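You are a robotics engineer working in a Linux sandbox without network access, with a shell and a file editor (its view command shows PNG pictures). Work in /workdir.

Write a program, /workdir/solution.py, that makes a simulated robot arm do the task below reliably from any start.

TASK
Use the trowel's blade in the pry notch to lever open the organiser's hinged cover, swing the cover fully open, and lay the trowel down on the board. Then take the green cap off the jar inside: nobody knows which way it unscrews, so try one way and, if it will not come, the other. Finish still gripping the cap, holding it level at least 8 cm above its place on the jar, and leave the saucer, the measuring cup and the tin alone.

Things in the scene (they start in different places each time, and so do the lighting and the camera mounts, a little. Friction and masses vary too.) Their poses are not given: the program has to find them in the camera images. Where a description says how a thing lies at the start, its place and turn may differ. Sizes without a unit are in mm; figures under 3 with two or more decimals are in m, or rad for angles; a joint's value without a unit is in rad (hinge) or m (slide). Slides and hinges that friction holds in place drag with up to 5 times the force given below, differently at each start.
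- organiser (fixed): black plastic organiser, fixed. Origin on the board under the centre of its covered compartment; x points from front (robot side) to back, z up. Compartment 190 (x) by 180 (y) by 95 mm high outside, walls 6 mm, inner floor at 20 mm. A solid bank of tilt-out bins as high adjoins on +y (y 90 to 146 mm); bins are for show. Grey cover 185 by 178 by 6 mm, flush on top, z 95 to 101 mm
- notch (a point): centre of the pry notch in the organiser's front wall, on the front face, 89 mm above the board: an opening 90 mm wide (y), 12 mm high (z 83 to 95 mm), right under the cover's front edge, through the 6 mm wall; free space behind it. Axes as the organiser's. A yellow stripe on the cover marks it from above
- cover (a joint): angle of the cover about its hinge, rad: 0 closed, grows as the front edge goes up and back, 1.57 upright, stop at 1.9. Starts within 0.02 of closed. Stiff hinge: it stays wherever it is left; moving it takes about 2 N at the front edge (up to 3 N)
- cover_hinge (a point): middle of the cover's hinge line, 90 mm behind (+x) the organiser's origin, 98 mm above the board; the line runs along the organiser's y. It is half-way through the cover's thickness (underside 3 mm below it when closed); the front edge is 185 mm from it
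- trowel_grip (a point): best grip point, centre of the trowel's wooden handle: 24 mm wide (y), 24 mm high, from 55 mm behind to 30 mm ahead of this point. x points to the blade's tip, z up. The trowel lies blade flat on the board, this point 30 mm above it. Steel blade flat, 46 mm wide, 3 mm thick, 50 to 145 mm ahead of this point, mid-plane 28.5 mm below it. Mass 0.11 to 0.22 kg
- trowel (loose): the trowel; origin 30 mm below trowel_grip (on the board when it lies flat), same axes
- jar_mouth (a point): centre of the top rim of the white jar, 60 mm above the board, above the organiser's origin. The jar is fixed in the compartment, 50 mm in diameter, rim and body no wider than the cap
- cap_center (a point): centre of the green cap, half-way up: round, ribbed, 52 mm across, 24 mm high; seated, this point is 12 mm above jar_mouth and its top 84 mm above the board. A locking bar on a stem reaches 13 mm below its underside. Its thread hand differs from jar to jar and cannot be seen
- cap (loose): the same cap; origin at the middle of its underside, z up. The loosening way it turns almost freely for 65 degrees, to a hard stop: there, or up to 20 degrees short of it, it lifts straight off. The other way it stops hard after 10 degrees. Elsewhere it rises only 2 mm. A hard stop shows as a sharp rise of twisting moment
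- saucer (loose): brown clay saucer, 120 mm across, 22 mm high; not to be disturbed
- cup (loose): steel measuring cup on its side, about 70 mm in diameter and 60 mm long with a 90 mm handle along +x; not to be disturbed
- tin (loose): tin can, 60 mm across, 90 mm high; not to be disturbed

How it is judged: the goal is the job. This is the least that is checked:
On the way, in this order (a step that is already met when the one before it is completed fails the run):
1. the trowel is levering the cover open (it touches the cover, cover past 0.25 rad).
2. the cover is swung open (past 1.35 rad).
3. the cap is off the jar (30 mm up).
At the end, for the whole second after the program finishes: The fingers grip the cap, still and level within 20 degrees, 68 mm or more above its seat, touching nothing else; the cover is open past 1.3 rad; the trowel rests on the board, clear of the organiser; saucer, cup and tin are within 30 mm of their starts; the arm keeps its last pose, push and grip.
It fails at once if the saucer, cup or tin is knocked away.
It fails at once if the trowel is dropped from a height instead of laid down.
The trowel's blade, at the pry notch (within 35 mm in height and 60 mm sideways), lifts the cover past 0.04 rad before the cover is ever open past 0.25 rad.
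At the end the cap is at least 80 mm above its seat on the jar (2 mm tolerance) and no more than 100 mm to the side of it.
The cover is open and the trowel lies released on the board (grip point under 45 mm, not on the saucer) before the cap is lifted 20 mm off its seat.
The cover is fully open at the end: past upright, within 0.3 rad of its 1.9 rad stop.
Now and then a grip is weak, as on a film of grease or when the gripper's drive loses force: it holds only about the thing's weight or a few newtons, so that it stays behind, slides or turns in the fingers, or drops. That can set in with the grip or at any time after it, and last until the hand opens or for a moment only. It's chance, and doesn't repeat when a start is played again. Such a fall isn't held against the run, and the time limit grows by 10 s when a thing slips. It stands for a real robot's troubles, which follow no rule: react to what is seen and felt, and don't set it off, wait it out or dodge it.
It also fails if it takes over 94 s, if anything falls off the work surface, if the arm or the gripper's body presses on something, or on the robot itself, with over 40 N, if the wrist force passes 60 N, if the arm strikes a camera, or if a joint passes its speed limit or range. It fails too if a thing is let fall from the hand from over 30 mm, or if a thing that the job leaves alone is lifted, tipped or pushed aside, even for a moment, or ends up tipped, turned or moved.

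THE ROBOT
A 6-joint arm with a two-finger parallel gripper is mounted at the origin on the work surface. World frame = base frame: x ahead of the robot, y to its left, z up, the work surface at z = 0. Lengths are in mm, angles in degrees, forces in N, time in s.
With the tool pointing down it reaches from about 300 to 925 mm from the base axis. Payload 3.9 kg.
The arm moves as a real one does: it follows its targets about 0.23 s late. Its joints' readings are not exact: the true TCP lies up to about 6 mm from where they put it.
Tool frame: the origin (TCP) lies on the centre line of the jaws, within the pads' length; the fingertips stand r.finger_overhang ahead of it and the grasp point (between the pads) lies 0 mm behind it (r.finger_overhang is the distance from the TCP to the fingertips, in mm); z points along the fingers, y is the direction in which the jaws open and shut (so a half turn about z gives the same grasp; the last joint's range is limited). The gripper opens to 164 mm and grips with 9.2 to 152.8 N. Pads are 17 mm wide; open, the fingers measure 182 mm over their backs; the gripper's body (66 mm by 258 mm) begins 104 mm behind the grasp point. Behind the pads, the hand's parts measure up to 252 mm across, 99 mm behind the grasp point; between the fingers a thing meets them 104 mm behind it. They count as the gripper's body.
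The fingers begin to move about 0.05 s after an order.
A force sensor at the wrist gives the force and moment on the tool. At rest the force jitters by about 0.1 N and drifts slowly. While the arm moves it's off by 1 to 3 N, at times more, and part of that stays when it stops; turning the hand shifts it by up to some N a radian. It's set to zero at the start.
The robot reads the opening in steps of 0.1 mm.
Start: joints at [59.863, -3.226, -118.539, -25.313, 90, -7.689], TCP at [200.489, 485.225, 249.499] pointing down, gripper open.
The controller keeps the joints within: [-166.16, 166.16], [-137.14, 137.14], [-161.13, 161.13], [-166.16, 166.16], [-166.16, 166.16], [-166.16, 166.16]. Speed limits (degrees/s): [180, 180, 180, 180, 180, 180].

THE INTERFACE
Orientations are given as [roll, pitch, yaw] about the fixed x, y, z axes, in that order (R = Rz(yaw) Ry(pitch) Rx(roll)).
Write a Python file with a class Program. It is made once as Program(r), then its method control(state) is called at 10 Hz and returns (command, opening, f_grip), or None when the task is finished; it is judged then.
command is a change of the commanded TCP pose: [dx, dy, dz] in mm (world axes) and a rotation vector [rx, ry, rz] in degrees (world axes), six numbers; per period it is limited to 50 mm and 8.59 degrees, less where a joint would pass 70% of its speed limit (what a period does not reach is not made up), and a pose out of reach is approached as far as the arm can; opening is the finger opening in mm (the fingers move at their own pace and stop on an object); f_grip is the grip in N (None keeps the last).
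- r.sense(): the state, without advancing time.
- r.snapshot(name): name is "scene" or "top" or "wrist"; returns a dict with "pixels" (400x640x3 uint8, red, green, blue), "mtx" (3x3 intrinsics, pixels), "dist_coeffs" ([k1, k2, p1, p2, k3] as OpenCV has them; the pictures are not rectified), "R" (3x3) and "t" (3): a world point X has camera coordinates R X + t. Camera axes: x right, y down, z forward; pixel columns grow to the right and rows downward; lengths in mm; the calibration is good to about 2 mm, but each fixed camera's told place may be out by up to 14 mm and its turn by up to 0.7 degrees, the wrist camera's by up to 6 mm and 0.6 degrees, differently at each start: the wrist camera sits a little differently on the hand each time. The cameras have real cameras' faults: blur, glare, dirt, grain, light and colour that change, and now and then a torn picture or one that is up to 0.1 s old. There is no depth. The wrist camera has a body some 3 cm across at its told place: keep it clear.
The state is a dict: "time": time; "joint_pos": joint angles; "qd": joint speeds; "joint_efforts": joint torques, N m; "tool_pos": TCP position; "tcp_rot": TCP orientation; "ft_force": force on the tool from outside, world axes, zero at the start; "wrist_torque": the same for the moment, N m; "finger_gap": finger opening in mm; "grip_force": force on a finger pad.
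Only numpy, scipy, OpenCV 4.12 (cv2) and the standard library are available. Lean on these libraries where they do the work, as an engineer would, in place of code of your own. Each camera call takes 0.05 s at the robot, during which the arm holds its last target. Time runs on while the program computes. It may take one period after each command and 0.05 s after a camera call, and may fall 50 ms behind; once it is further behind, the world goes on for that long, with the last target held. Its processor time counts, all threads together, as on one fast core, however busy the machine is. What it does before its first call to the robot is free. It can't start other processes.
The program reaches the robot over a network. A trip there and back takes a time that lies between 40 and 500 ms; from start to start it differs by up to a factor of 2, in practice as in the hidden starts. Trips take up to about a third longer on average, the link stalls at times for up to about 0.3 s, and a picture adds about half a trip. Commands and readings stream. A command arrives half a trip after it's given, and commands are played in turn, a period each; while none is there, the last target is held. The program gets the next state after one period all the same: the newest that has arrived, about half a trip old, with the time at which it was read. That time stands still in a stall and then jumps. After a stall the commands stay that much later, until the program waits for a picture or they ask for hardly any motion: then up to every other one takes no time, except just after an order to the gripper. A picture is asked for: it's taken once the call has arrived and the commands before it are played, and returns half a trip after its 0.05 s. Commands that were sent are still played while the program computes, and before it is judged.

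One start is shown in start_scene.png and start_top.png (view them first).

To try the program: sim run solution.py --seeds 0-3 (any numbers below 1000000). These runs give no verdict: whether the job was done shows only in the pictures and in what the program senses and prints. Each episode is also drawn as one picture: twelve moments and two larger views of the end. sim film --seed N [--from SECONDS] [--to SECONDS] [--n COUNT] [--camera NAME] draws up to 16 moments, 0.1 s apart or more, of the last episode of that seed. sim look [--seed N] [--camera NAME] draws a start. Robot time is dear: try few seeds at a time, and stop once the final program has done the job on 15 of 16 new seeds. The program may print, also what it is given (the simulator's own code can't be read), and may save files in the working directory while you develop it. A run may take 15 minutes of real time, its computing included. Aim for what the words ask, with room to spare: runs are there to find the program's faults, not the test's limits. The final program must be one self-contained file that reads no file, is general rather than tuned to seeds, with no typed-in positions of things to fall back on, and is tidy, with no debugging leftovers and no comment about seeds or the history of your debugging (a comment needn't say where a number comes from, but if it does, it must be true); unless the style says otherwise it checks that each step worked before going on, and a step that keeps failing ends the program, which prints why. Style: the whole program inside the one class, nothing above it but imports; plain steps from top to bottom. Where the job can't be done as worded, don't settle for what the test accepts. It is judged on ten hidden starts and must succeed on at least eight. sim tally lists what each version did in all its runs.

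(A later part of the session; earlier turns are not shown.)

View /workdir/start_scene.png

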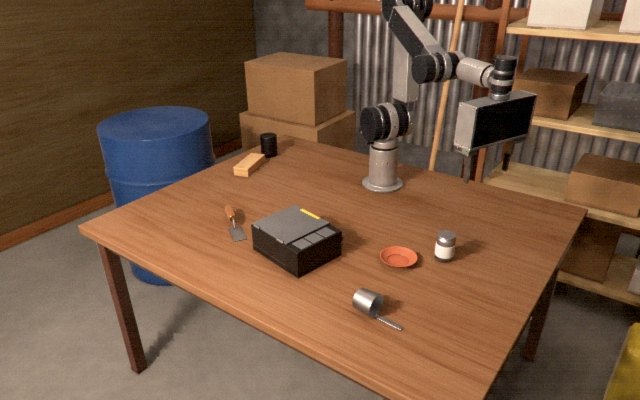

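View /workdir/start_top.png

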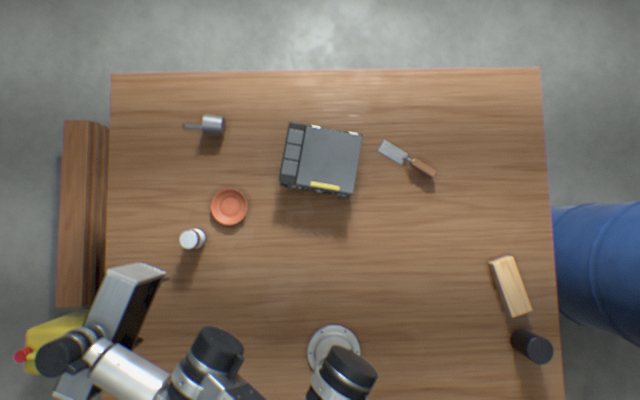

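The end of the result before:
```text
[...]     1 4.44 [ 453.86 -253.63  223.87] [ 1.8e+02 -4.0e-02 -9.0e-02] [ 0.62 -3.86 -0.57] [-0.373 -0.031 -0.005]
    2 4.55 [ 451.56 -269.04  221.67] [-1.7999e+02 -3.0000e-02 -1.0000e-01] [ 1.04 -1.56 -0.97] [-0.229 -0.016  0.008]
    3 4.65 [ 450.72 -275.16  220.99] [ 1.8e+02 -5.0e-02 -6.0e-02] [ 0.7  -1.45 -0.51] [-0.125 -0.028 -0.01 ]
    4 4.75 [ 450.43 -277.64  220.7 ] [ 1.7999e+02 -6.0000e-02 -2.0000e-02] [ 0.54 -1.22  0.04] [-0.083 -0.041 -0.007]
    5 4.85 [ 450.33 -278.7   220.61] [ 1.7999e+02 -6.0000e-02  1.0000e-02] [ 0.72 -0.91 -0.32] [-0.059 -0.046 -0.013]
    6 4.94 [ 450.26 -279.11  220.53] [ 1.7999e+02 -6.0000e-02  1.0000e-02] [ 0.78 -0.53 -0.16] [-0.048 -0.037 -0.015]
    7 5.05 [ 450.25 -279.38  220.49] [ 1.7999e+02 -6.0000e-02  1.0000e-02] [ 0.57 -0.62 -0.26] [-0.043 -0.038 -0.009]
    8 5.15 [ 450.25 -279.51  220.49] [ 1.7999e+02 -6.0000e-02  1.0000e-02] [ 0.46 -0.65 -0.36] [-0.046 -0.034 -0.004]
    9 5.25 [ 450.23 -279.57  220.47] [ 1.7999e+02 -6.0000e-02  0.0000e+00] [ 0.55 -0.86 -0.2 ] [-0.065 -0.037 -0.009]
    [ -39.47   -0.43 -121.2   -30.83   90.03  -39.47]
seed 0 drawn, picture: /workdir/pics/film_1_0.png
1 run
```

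```bash
cd /workdir; python3 -c "
import cv2,numpy as np,pickle,glob
L=pickle.load(open(glob.glob('d/p*.pkl')[0],'rb'))
I=[cv2.resize(d['pixels'][...,::-1],None,fx=1.5,fy=1.5,interpolation=cv2.INTER_CUBIC) for d in L]
cv2.imwrite('m.png',np.vstack([np.hstack(I[3:5]),np.hstack(I[5:7])]))"
```

View /workdir/m.png

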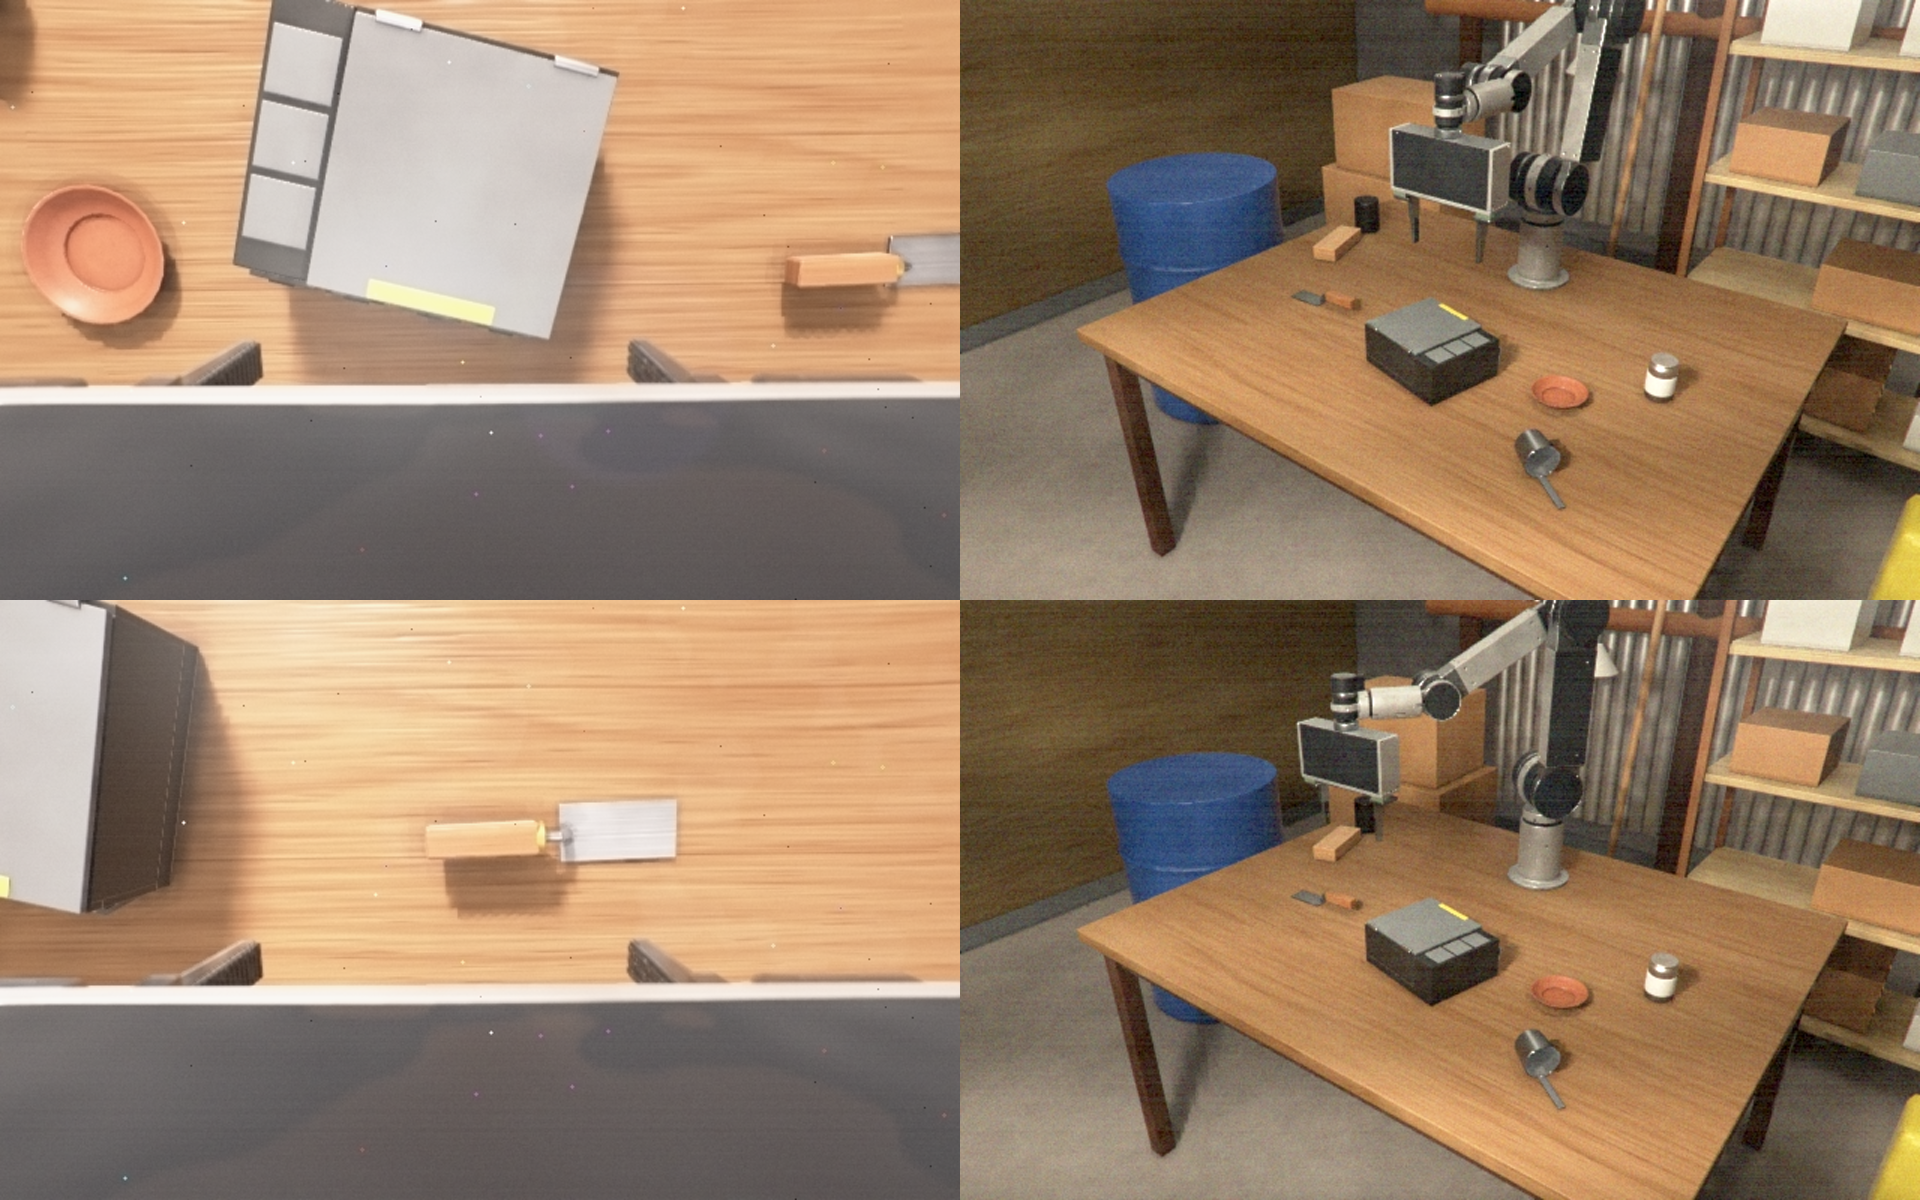

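```bash
cd /workdir; for s in $(seq 8 47); do sim look --seed $s --camera top >/dev/null; done; python3 -c "
import cv2,numpy as np
I=[cv2.imread(f'pics/look_{i}.png')[80:320,130:530] for i in range(11,51)]
cv2.imwrite('m.png',np.vstack([np.hstack(I[k:k+5]) for k in range(0,40,5)]))"
```

View /workdir/m.png

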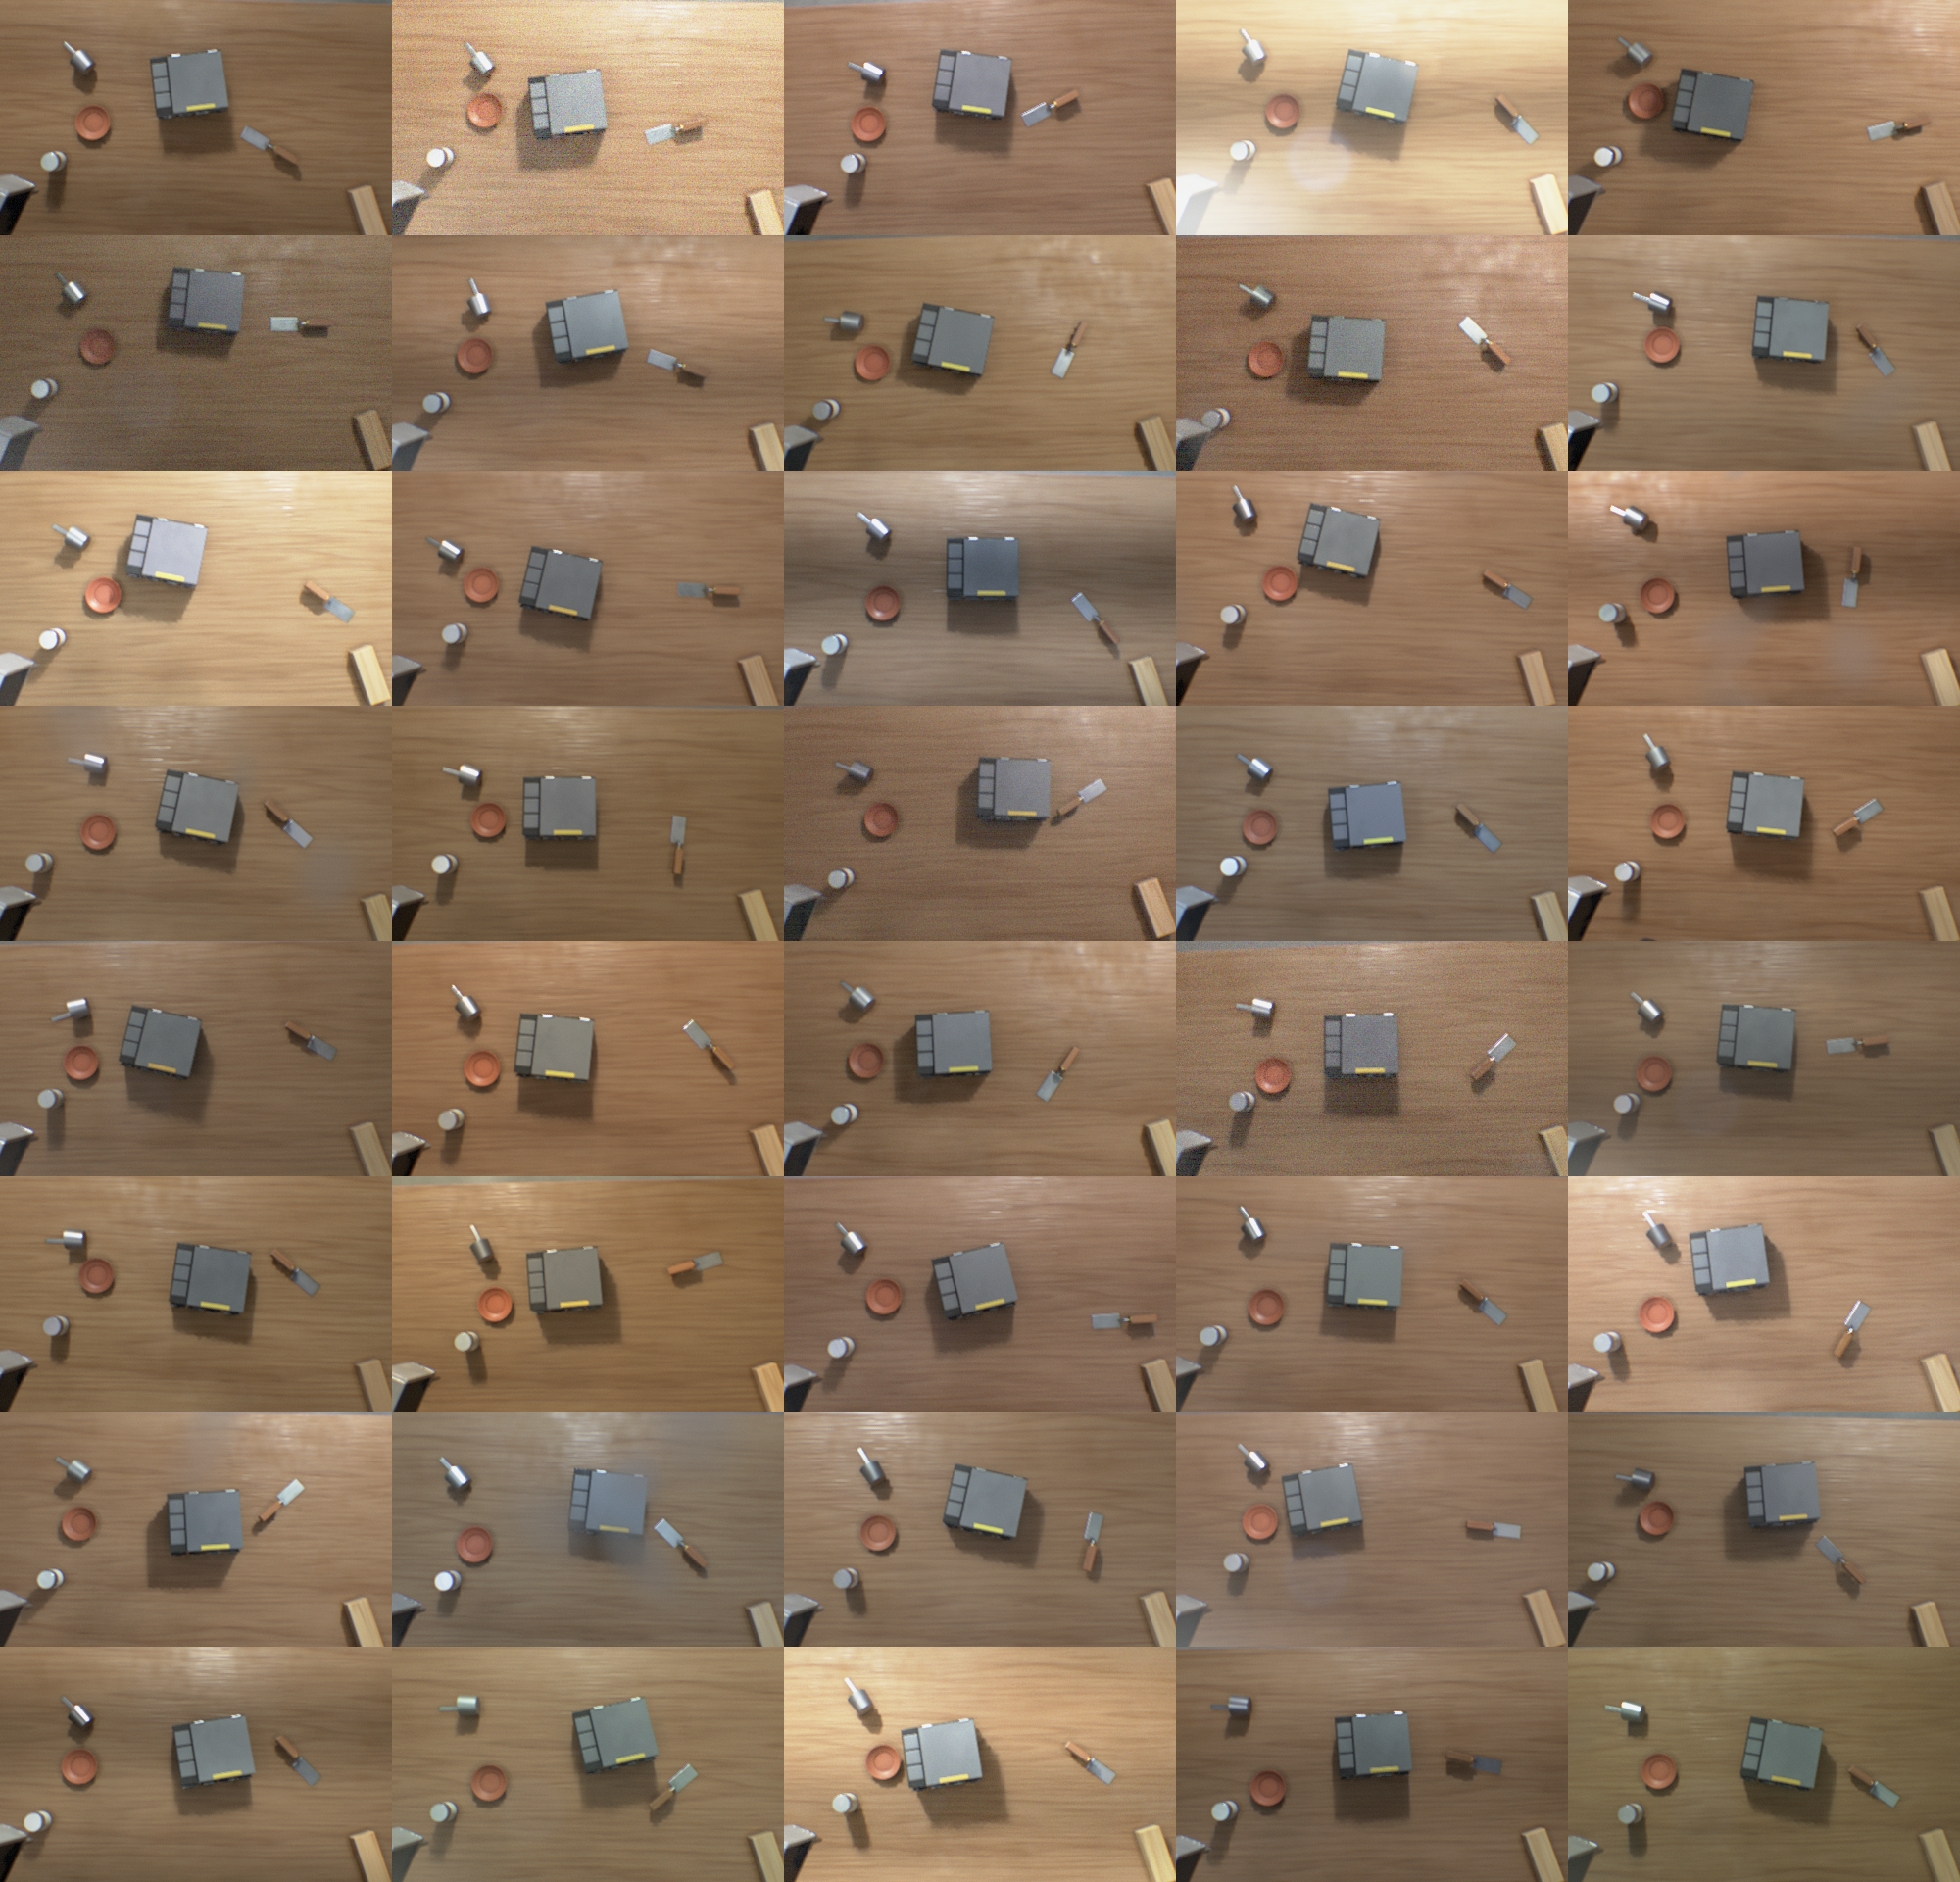

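```bash
cd /workdir; cat > vis0.py <<'E'
import cv2,numpy as np,pickle,glob,time
L=pickle.load(open(glob.glob('d/p*.pkl')[0],'rb'))
def project(shot,P):
    P=np.asarray(P,float); c=P@np.asarray(shot['R']).T+shot['t']
    uv,_=cv2.projectPoints(c.reshape(-1,3),np.zeros(3),np.zeros(3),shot['mtx'],np.array(shot['dist_coeffs'],float))
    return uv.reshape(P.shape[:-1]+(2,))
def plane(shot,img,c,half,res,z,yaw=0):
    g=np.arange(-half,half+res/2,res); X,Y=np.meshgrid(g,g); a=np.radians(yaw)
    P=np.dstack([c[0]+X*np.cos(a)-Y*np.sin(a),c[1]+X*np.sin(a)+Y*np.cos(a),0*X+z])
    return cv2.remap(img,project(shot,P).astype(np.float32),None,cv2.INTER_LINEAR)
if __name__=='__main__':
    a=plane(L[3],L[3]['pixels'],(565,45),150,1/3,101,-14)
    b=plane(L[5],L[5]['pixels'],(470,-330),150,1/3,3,-90)
    c=plane(L[5],L[5]['pixels'],(470,-330),150,1/3,42,-90)
    cv2.imwrite('m.png',np.hstack([a,np.vstack([b[225:675],c[225:676]])])[...,::-1])
E
python3 vis0.py
```

View /workdir/m.png

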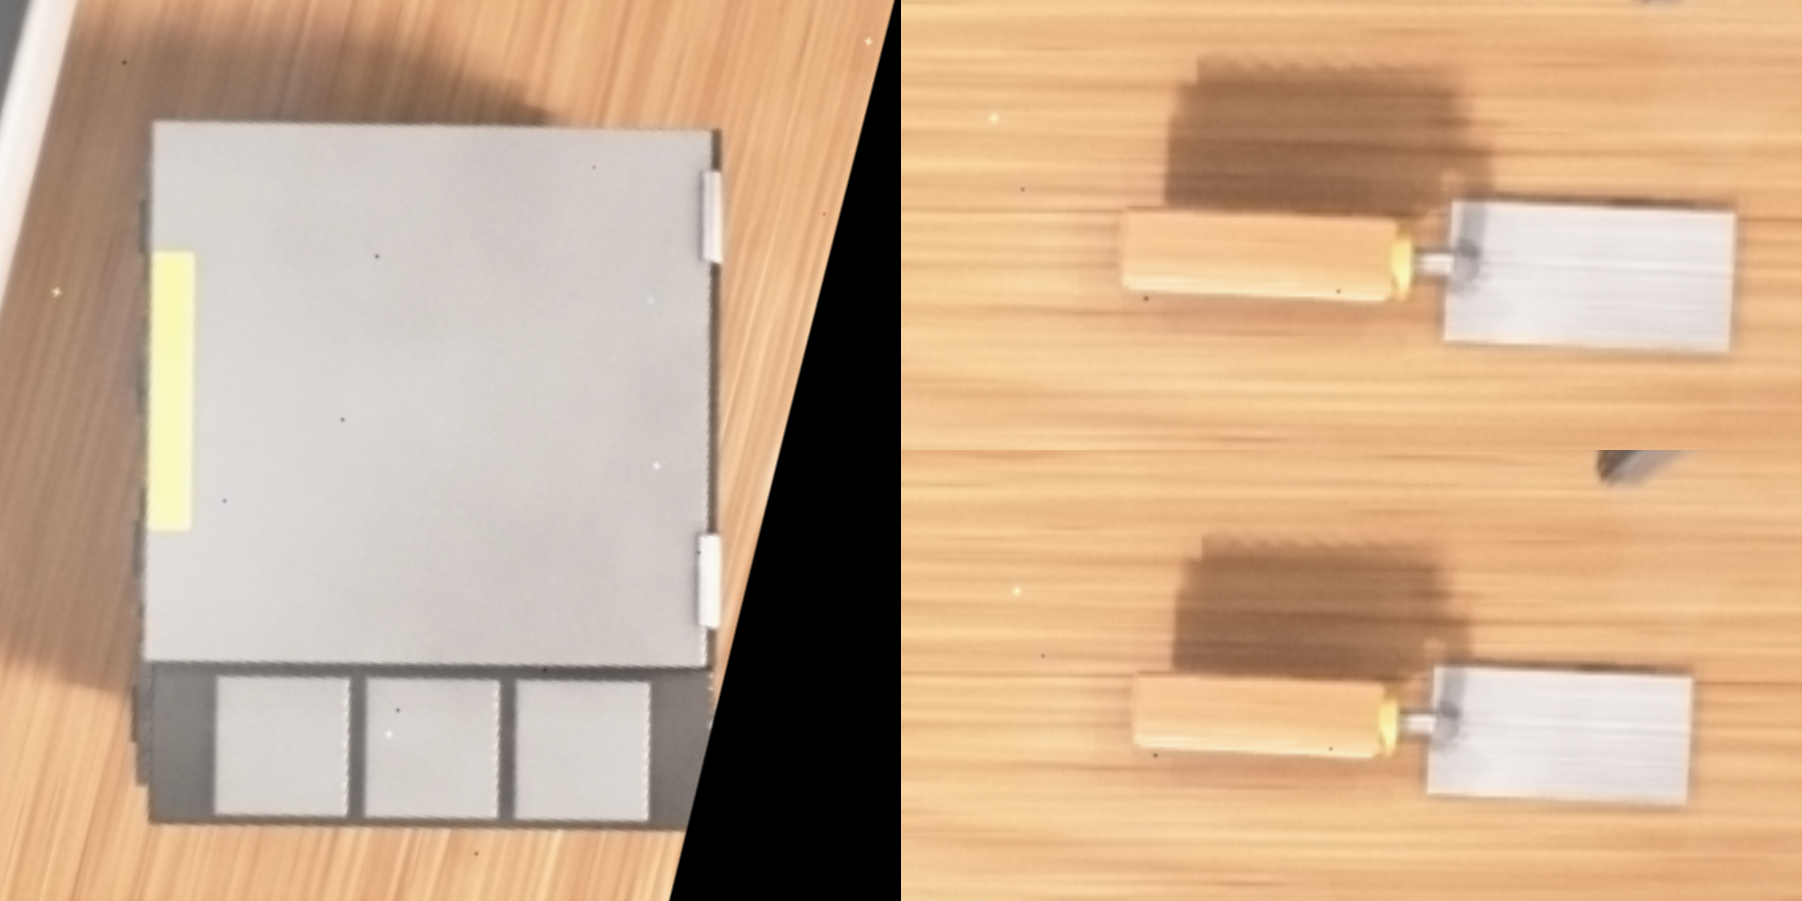

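```bash
cd /workdir; cat > solution.py <<'E'
import functools

import cv2
import numpy as np
from scipy.ndimage import gaussian_filter1d
from scipy.optimize import least_squares
from scipy.spatial.transform import Rotation


class Program:
    PINCH = 15.0
    BLADE_TIP = 145.0
    HINGE = np.array([90.0, 0.0, 98.0])
    COVER_STOP = 1.9
    ARM_OFFSET = 70.0
    LAST_JOINT = 161.0

    class Failed(Exception):
        pass

    def __init__(self, r):
        self.r = r
        self.state = None
        self.steps = self.job()

    def control(self, state):
        self.state = state
        try:
            return next(self.steps, None)
        except self.Failed as why:
            print("Giving up:", why)
            return None

    def job(self):
        self.pos = np.array(self.state["tool_pos"], float)
        self.yaw = float(self.state["tcp_rot"][2])
        self.opening, self.grip = 164.0, 40.0
        top = self.shot("top")
        box, _ = self.find_organiser(top, (550, 0), 400, 4, range(-45, 46, 5))
        rough, _ = self.find_trowel(top, (500, 0), 600, 4, range(0, 360, 10))
        yield from self.move(self.place(box, (-90, 0, 250)), box[2], 350)
        shot = self.shot("wrist")
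        box, sc = self.find_organiser(shot, box[:2], 40, 2, box[2] + np.arange(-8, 9, 2))
        self.box, q = self.fit_cover(shot, box)
        box = self.box
        print('box', box, sc, q)
        self.shot("scene")
        yaw = self.hand_yaw(rough[:2], rough[2])
        yield from self.move(self.place(rough, (15, 0, 180)), yaw, 350)
        shot = self.shot("wrist")
        tr, sc = self.find_trowel(shot, self.place(rough, (97, 0, 0))[:2], 50, 2, rough[2] + np.r_[-12:13:3, 168:193:3], True)
        tr, q = self.fit_blade(shot, tr, 3)
        print('trowel', rough, tr, sc, q)
        yaw = self.hand_yaw(tr[:2], tr[2])
        self.opening = 60
        yield from self.move(self.place(tr, (self.PINCH, 0, 70)), yaw, 200, settle=False)
        yield from self.move(self.place(tr, (self.PINCH, 0, 29)), yaw, 80)
        yield from self.close(30)
        self.grip = 150
        yield from self.wait(3)
        def inhand():
            p, q = self.fit_blade(self.shot("wrist"), [*self.place([*self.pos[:2], self.yaw], (-self.PINCH, 0, 0))[:2], self.yaw], self.pos[2] - 26)
            l = self.turn(-self.yaw).apply([*(p[:2] - self.pos[:2]), 0])
            print('inhand', self.state['time'], l, p[2] - self.yaw, q, self.state['finger_gap'])
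            return l
        l = inhand()
        tip = np.array([l[0] + self.BLADE_TIP, 0, 1.5 - self.pos[2]])
        yield from self.move(self.pos + (0, 0, 110), None, 150)
        inhand()
        at = lambda x, z: self.place(box, np.array([x, 0, z]) - tip)
        yield from self.move(at(-115, 115), box[2], 250, settle=False)
        yield from self.move(at(-105, 89), box[2], 100)
        inhand(); self.shot("scene")
        f0 = self.state["ft_force"].copy()
        ok = yield from self.move(at(-88, 89), None, 10, stop=lambda: np.linalg.norm(self.state["ft_force"] - f0) > 6, settle=False)
        if not ok:
            raise self.Failed("blocked")
        yield from self.move(at(-72, 89), None, 40)
        def arc(a):
            r = np.interp(a, (0.2, 1), (162, 150))
            return at(90 - r * np.cos(a) - 3 * np.sin(a), 96.5 + r * np.sin(a) - 3 * np.cos(a))
        for a in np.arange(0, 0.35, 0.02):
            yield from self.step(arc(a), self.yaw)
        yield from self.wait(4)
        inhand(); self.shot("scene")
        for a in np.arange(0.36, 1.83, 0.05):
            yield from self.step(arc(a), self.yaw)
        yield from self.wait(4)
        self.shot("wrist"); self.shot("scene")
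        f0 = self.state["ft_force"].copy()
        ok = yield from self.move(arc(1.97), None, 10, stop=lambda: np.linalg.norm(self.state["ft_force"] - f0) > 15)
        yield from self.move(self.place(box, (-120, 0, self.pos[2])), None, 200)
        self.shot("wrist"); self.shot("scene"); self.shot("top")
        yield from self.move(self.place(box, (-130, -220, 200)), None, 250, settle=False)
        yield from self.move(self.place(box, (-130, -220, 45)), None, 200)
        inhand()
        f0 = self.state["ft_force"].copy()
        yield from self.move(self.place(box, (-130, -220, 22)), None, 15, stop=lambda: self.state["ft_force"][2] - f0[2] > 4)
        self.opening, self.grip = 60, 30
        yield from self.wait(6)
        yield from self.move(self.pos + (0, 0, 150), None, 250, settle=False)
        self.opening = 120
        cs = []
        for d in (32, -32):
            yield from self.move(self.place(box, (-10, 0, 180)), box[2] + d, 250)
            c, q = self.fit_cap(self.shot("wrist"), box)
            cs.append(c[:2]); print('cap', c, q)
        A, B = (self.turn(box[2] + d).as_matrix()[:2, :2] for d in (32, -32))
        e = np.linalg.solve(A - B, cs[0] - cs[1]); c = cs[0] - A @ e
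        print('e', e, c)
        self.opening = 80
        yield from self.move((*c, 110), None, 200, settle=False)
        yield from self.move((*c, 75), None, 80)
        self.shot("wrist")
        yield from self.close(20)
        self.shot("wrist")
        for s in (1, -1):
            t0 = self.state["wrist_torque"][2]
            ok = yield from self.move(self.pos, box[2] + 33 * s + 3*s, 50, spin=20, stop=lambda: abs(self.state["wrist_torque"][2] - t0) > 0.5)
            print('turned', ok, self.yaw - box[2])
            if abs(self.yaw - box[2] + 32 * s) > 40:
                break
            self.opening = 80
            yield from self.wait(6)
            yield from self.move(self.pos, box[2] + 36, 50)
            yield from self.close(20)
        yield from self.move(self.pos, self.yaw - 5 * s, 50)
        f0 = self.state["ft_force"].copy()
        ok = yield from self.move(self.pos + (0, 0, 20), None, 15, stop=lambda: abs(self.state["ft_force"][2] - f0[2]) > 8)
        if ok:
            yield from self.move(self.pos + (0, 0, 80), None, 100)
        self.shot("wrist")

    # ------------------------------------------------------------------ motion

    def step(self, pos, yaw):
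        command = [*(pos - self.pos), 0.0, 0.0, yaw - self.yaw]
        self.pos, self.yaw = np.array(pos, float), yaw
        yield command, self.opening, self.grip

    def wait(self, periods):
        for _ in range(periods):
            yield from self.step(self.pos, self.yaw)

    def move(self, pos, yaw, speed, spin=75.0, stop=None, settle=True):
        start, goal = np.array([*self.pos, self.yaw]), np.array([*pos, self.yaw if yaw is None else yaw])
        way = goal - start
        periods = max(1, int(np.ceil(10 * max(np.linalg.norm(way[:3]) / speed, abs(way[3]) / spin))))
        pace = np.convolve(np.ones(periods), np.ones(3 if speed > 100 else 1))
        for share in np.cumsum(pace) / pace.sum():
            point = start + share * way
            yield from self.step(point[:3], point[3])
            if stop and stop():
                return (yield from self.halt(way))
        for _ in range(10 if settle else 0):
            if np.linalg.norm(self.state["tool_pos"] - self.pos) < 1.2 and abs(self.yaw_lag()) < 0.4:
                break
            yield from self.wait(1)
            if stop and stop():
                return (yield from self.halt(way))
        return True

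    def halt(self, way):
        yield from self.step(self.state["tool_pos"] if way[:3].any() else self.pos, self.yaw - self.yaw_lag())
        yield from self.wait(4)
        return False

    def yaw_lag(self):
        return self.wrap(self.yaw - self.state["tcp_rot"][2])

    def close(self, grip):
        self.opening, self.grip = 0.0, grip
        yield from self.wait(3)
        for _ in range(20):
            gap = self.state["finger_gap"]
            yield from self.wait(1)
            if abs(gap - self.state["finger_gap"]) < 0.3 and self.state["grip_force"] > 1:
                break
        yield from self.wait(2)

    def hand_yaw(self, xy, yaw):
        base = np.degrees(np.arctan2(xy[1], xy[0]) - np.arcsin(self.ARM_OFFSET / np.hypot(*xy)))
        return base + np.clip(self.wrap(yaw - base), -self.LAST_JOINT, self.LAST_JOINT)

    # ---------------------------------------------------------------- geometry

    @staticmethod
    def wrap(angle):
        return (angle + 180.0) % 360.0 - 180.0

    @staticmethod
    def turn(yaw):
        return Rotation.from_euler("z", yaw, degrees=True)

    def place(self, pose, points):
        return self.turn(pose[2]).apply(points) + (pose[0], pose[1], 0.0)

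    # ------------------------------------------------------------------ vision

    def shot(self, name):
        return self.develop(self.r.snapshot(name))

    @staticmethod
    def develop(raw):
        shot = {key: np.array(raw[key], float) for key in ("mtx", "dist_coeffs", "R", "t")}
        smooth = cv2.GaussianBlur(raw["pixels"].astype(np.float32), (0, 0), 0.8)
        red, green, blue = cv2.split(np.log(smooth + 15))
        shot.update(grey=blue - (red + green) / 2, light=(red + green + blue) / 3,
                    green=green - (red + blue) / 2, red=red - green)
        return shot

    @staticmethod
    def project(shot, points):
        seen = np.reshape(points, (-1, 3)) @ shot["R"].T + shot["t"]
        return cv2.projectPoints(seen, np.zeros(3), np.zeros(3), shot["mtx"], shot["dist_coeffs"])[0][:, 0]

    @staticmethod
    def patch(shot, channel, corner, across, down, size):
        to_camera = shot["R"] @ np.column_stack([across, down, corner])
        to_camera[:, 2] += shot["t"]
        maps = cv2.initUndistortRectifyMap(shot["mtx"], shot["dist_coeffs"], np.linalg.inv(to_camera),
                                           np.eye(3), size, cv2.CV_32FC1)
        return cv2.remap(shot[channel], *maps, cv2.INTER_LINEAR, borderMode=cv2.BORDER_REPLICATE)

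    def search(self, shot, centre, half, step, yaws, score):
        n, pad = int(2 * half / step) + 1, int(180 / step)
        best = (-np.inf, None)
        for yaw in yaws:
            frame, axes = (*centre, yaw), self.turn(yaw).as_matrix().T * step

            @functools.cache
            def sums(channel, z):
                first = -half - (pad - 0.5) * step
                corner = self.place(frame, (first, first, z))
                return cv2.integral(self.patch(shot, channel, corner, axes[0], axes[1], (n + 2 * pad,) * 2),
                                    sdepth=cv2.CV_32F)

            def mean(channel, z, *box):
                x0, x1, y0, y1 = (pad + int(round(v / step)) for v in box)
                table = sums(channel, z)
                rows = table[y1:y1 + n] - table[y0:y0 + n]
                return (rows[:, x1:x1 + n] - rows[:, x0:x0 + n]) / ((x1 - x0) * (y1 - y0))

            _, value, _, cell = cv2.minMaxLoc(score(mean))
            if value > best[0]:
                xy = self.place(frame, (*(np.array(cell) * step - half), 0))[:2]
                best = (value, np.array([*xy, yaw]))
        return best[1], best[0]

    def find_organiser(self, shot, centre, half, step, yaws):
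        def score(mean):
            grey = functools.partial(mean, "grey", 101)
            around = [grey(-92, -80, 48, 84), grey(-92, -80, -84, -48), grey(-76, -60, -44, 44), grey(-60, 84, -84, 84)]
            inside = functools.reduce(np.minimum, around)
            return np.minimum(inside - grey(-94, -82, -44, 44), 2 * (inside - grey(-88, 88, -148, -124))) + sum(around) / 4 - inside

        return self.search(shot, centre, half, step, yaws, score)

    def find_trowel(self, shot, centre, half, step, yaws, near=False):
        def score(mean):
            grey = functools.partial(mean, "grey", 3)
            blade = np.minimum(grey(-44, 0, -20, 20), grey(0, 44, -20, 20))
            around = [grey(-44, 44, 24, 36), grey(-44, 44, -36, -24), grey(48, 60, -20, 20), grey(-64, -52, -20, 20)]
            contrast = blade - (functools.reduce(np.maximum, around) + sum(around) / 4) / 2
            if near:
                handle = mean("grey", 12, -58, -50, -4, 4) - mean("grey", 12, 50, 58, -4, 4)
            else:
                red = functools.partial(mean, "red", 36)
                handle = 2 * (red(-148, -72, -8, 8) - np.maximum(red(-148, -72, 16, 28), red(-148, -72, -28, -16)))
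            return contrast + np.minimum(handle, contrast)

        pose, value = self.search(shot, centre, half, step, yaws, score)
        return np.array([*self.place(pose, (-97.5, 0, 0))[:2], pose[2]]), value

    def fit_edges(self, shot, edges, model, guess, reaches):
        """Edges are (channel, from, to); the channel is brighter on the left, seen from above."""
        params = np.array(guess, float)
        pieces = []
        for channel, a, b in edges:
            ends = np.linspace(a, b, 1 + max(1, round(np.linalg.norm(np.subtract(a, b)) / 15)))
            pieces += [(channel, *pair) for pair in zip(ends, ends[1:])]
        ends = np.array([piece[1:] for piece in pieces]).reshape(-1, 3)
        for reach in reaches:
            offsets = np.arange(-reach, reach + 0.1, 0.25)
            found, drops = [], []
            for (channel, _, _), (a, b) in zip(pieces, model(params, ends).reshape(-1, 2, 3)):
                out = np.array([b[1] - a[1], a[0] - b[0], 0]) / np.hypot(*(b - a)[:2])
                strip = self.patch(shot, channel, a - reach * out, out / 4, (b - a) / 11, (len(offsets), 12))
                slope = gaussian_filter1d(strip.mean(axis=0), 3, order=1, mode="nearest") * 4
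                found.append((a + b) / 2 + offsets[slope.argmin()] * out)
                drops.append(-slope.min())
            found = self.project(shot, found)

            def misses(p):
                a, b = self.project(shot, model(p, ends)).reshape(-1, 2, 2).transpose(1, 0, 2)
                along, off = b - a, found - a
                return (along[:, 0] * off[:, 1] - along[:, 1] * off[:, 0]) / np.hypot(*along.T)

            fit = least_squares(misses, params, loss="cauchy", f_scale=0.7, max_nfev=15, xtol=1e-5)
            params = fit.x
        return params, np.mean((np.abs(fit.fun) < 1.2) & (np.array(drops) > 0.015))

    def fit_cover(self, shot, guess):
        edges = [("light", (80, 89, 0), (-85, 89, 0)), ("light", (90, -40, 0), (90, 40, 0)),
                 ("grey", (-85, -89, 0), (80, -89, 0)), ("grey", (-81, 42, 0), (-81, -42, 0)),
                 ("grey", (-93, 45, 0), (-83, 45, 0)), ("grey", (-83, -45, 0), (-93, -45, 0))]
        return self.fit_edges(shot, edges, lambda p, x: self.place(p, x + (0, 0, p[3])), (*guess[:3], 101), (9, 4, 3))

    def fit_blade(self, shot, guess, z):
        edges = [("grey", (55, -23, z), (141, -23, z)), ("grey", (145, -20, z), (145, 20, z)),
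                 ("grey", (141, 23, z), (55, 23, z)), ("grey", (50, 21, z), (50, 12, z)), ("grey", (50, -12, z), (50, -21, z))]
        return self.fit_edges(shot, edges, self.place, guess, (9, 3))

    def fit_cap(self, shot, box):
        def score(mean):
            return mean("green", 84, -20, 20, -20, 20) - mean("green", 84, -40, 40, -40, 40)
        guess, _ = self.search(shot, box[:2], 60, 2, [self.yaw], score)
        rim = [(26 * np.cos(a), 26 * np.sin(a), 84) for a in np.radians(np.arange(165, 196 + 165, 15) - 82.5)]
        rim = [(26 * np.cos(a), 26 * np.sin(a), 84) for a in np.radians(np.arange(90, 271, 15))]
        edges = [("green", a, b) for a, b in zip(rim, rim[1:])]
        return self.fit_edges(shot, edges, lambda p, x: self.place((*p, self.yaw), x), guess[:2], (7, 3))
E
cat > t_top.py <<'E'
import cv2,numpy as np,pickle,glob,time
from solution import Program
L=pickle.load(open(glob.glob('d/p*.pkl')[0],'rb'))
P=Program(None); T=[]
for i in list(range(1,9))+list(range(11,51)):
    im=cv2.imread(f'pics/look_{i}.png'); t0=time.process_time()
    s=P.develop(dict(L[0],pixels=im[...,::-1]))
    b,sb=P.find_organiser(s,(550,0),400,4,range(-45,46,5)); t1=time.process_time()
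    t,st=P.find_trowel(s,(500,0),600,4,range(0,360,10))
    print(i,b.round(),round(sb,2),t.round(),round(st,2),round(t1-t0,2),round(time.process_time()-t1,2))
    for p,pts in((b,[(-95,-89,101),(90,-89,101),(90,89,101),(-95,89,101)]),(t,[(50,-23,3),(145,-23,3),(145,23,3),(50,23,3),(-55,0,36)])):
        cv2.polylines(im,[P.project(s,P.place(p,pts)).round().astype(np.int32)],False,(0,255,0))
    T.append(im[100:290,200:520])
cv2.imwrite('m.png',np.vstack([np.hstack(T[k:k+6]) for k in range(0,48,6)]))
s=P.develop(L[3]); b,sb=P.find_organiser(s,(570,40),40,2,np.arange(-22,-5,2)); t0=time.process_time();print(b,sb,P.fit_cover(s,b),time.process_time()-t0)
s=P.develop(L[5]); b,sb=P.find_trowel(s,(470,-400),50,2,-90+np.r_[-12:13:3, 168:193:3],True); print(b,sb,P.fit_blade(s,b,3))
E
python3 t_top.py
```

View /workdir/m.png

```text
1 [564.  21. -15.] 0.36 [ 484. -314.  270.] 0.37 0.05 0.23
2 [566. 141.  10.] 0.53 [ 402. -388.  100.] 0.32 0.04 0.22
3 [612. -79. -15.] 0.52 [ 488. -355.   40.] 0.29 0.04 0.23
4 [563.  -7.   5.] 0.51 [ 491. -318.   70.] 0.28 0.04 0.22
5 [588. -15. -10.] 0.53 [ 454. -308.  110.] 0.43 0.04 0.22
6 [563. 143.  -5.] 0.51 [ 492. -486.   90.] 0.23 0.04 0.17
7 [538.  49.  -5.] 0.55 [-252.  -62.  340.] 0.32 0.03 0.2
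8 [560.  35. -10.] 0.54 [ 427. -243.  350.] 0.32 0.05 0.24
11 [631.   2.  10.] 0.51 [ 400. -286.   60.] 0.36 0.04 0.18
12 [563.  43.  10.] 0.44 [ 483. -342.  100.] 0.26 0.04 0.2
13 [623.  -1. -10.] 0.51 [ 578. -280.  120.] 0.3 0.04 0.21
14 [612. -46. -15.] 0.42 [ 557. -464.  220.] 0.29 0.04 0.22
15 [550. 138. -10.] 0.58 [ 494. -498.  100.] 0.34 0.04 0.2
16 [685. -60.  -5.] 0.47 [ 620. -402.   90.] 0.27 0.04 0.2
17 [607. -22.  10.] 0.52 [ 464. -346.   70.] 0.28 0.04 0.2
18 [553.  64. -10.] 0.54 [ 569. -331.  150.] 0.28 0.04 0.21
19 [527.  54.  -5.] 0.56 [ 527. -422.   50.] 0.21 0.04 0.22
20 [ 592. -112.   -5.] 0.54 [ 565. -342.  220.] 0.3 0.04 0.24
21 [632.  71. -10.] 0.4 [ 496. -407.  240.] 0.36 0.04 0.26
22 [529.  65. -10.] 0.5 [ 512. -458.   90.] 0.34 0.06 0.25
23 [582. -36.   0.] 0.51 [ 382. -422.   40.] 0.34 0.04 0.21
24 [667.  85. -10.] 0.46 [ 542. -415.  240.] 0.32 0.04 0.23
25 [597. -28.   5.] 0.54 [ 600. -314.  170.] 0.31 0.04 0.2
26 [566. -27. -10.] 0.53 [ 558. -285.  220.] 0.28 0.04 0.19
27 [570.  64.   0.] 0.53 [ 402. -295.  350.] 0.3 0.04 0.21
28 [ 630. -132.    0.] 0.42 [ 584. -305.  300.] 0.25 0.05 0.27
29 [543. -13.   5.] 0.54 [ 543. -335.  220.] 0.34 0.05 0.28
30 [575. -30.  -5.] 0.53 [ 503. -283.  310.] 0.4 0.05 0.27
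31 [567.  95. -10.] 0.49 [ 607. -351.  240.] 0.37 0.05 0.25
32 [549.  80.  -5.] 0.52 [ 524. -420.   30.] 0.27 0.05 0.28
33 [565.  62.   5.] 0.54 [ 502. -299.  140.] 0.3 0.05 0.26
34 [561.  17.   5.] 0.49 [ 487. -386.  320.] 0.28 0.04 0.18
35 [582.  -3.  -5.] 0.51 [ 580. -361.  100.] 0.29 0.04 0.19
36 [560. -65.  -5.] 0.56 [ 624. -300.  230.] 0.35 0.04 0.26
37 [566.  50.   5.] 0.52 [ 606. -326.  290.] 0.41 0.05 0.25
38 [565.  -8.  15.] 0.53 [ 432. -530.   90.] 0.27 0.05 0.26
39 [574.  -6.  -5.] 0.5 [ 522. -341.  230.] 0.44 0.06 0.25
40 [631.  92.  10.] 0.46 [ 361. -271.  330.] 0.34 0.05 0.24
41 [543. -53.   5.] 0.57 [ 582. -253.  310.] 0.38 0.06 0.27
42 [598. -89.  -5.] 0.31 [ 442. -350.   50.] 0.3 0.05 0.25
43 [600. -41. -10.] 0.54 [ 433. -374.  350.] 0.31 0.05 0.24
44 [620. 134.  10.] 0.48 [ 532. -370.  260.] 0.42 0.05 0.27
45 [638. -85.   5.] 0.47 [ 380. -298.   50.] 0.33 0.04 0.3
46 [565. -83.  10.] 0.53 [ 570. -317.  220.] 0.33 0.05 0.24
47 [ 617. -110.   15.] 0.5 [ 412. -250.  310.] 0.24 0.04 0.22
48 [553.  98.  10.] 0.48 [ 559. -340.  230.] 0.33 0.04 0.22
49 [581. -29.   5.] 0.5 [ 536. -301.  260.] 0.39 0.04 0.24
50 [547. -85. -10.] 0.5 [ 467. -330.  240.] 0.34 0.06 0.28
[554.48570096  27.37833113 -14.        ] 0.203134685754776 (array([555.29583959,  27.76608315, -13.17922263, 106.58355052]), np.float64(1.0)) 0.04436483299999949
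[ 481.60802021 -315.77705855  -87.        ] 0.5990698337554932 (array([ 482.13204531, -312.50403187,  -87.48320722]), np.float64(1.0))
```

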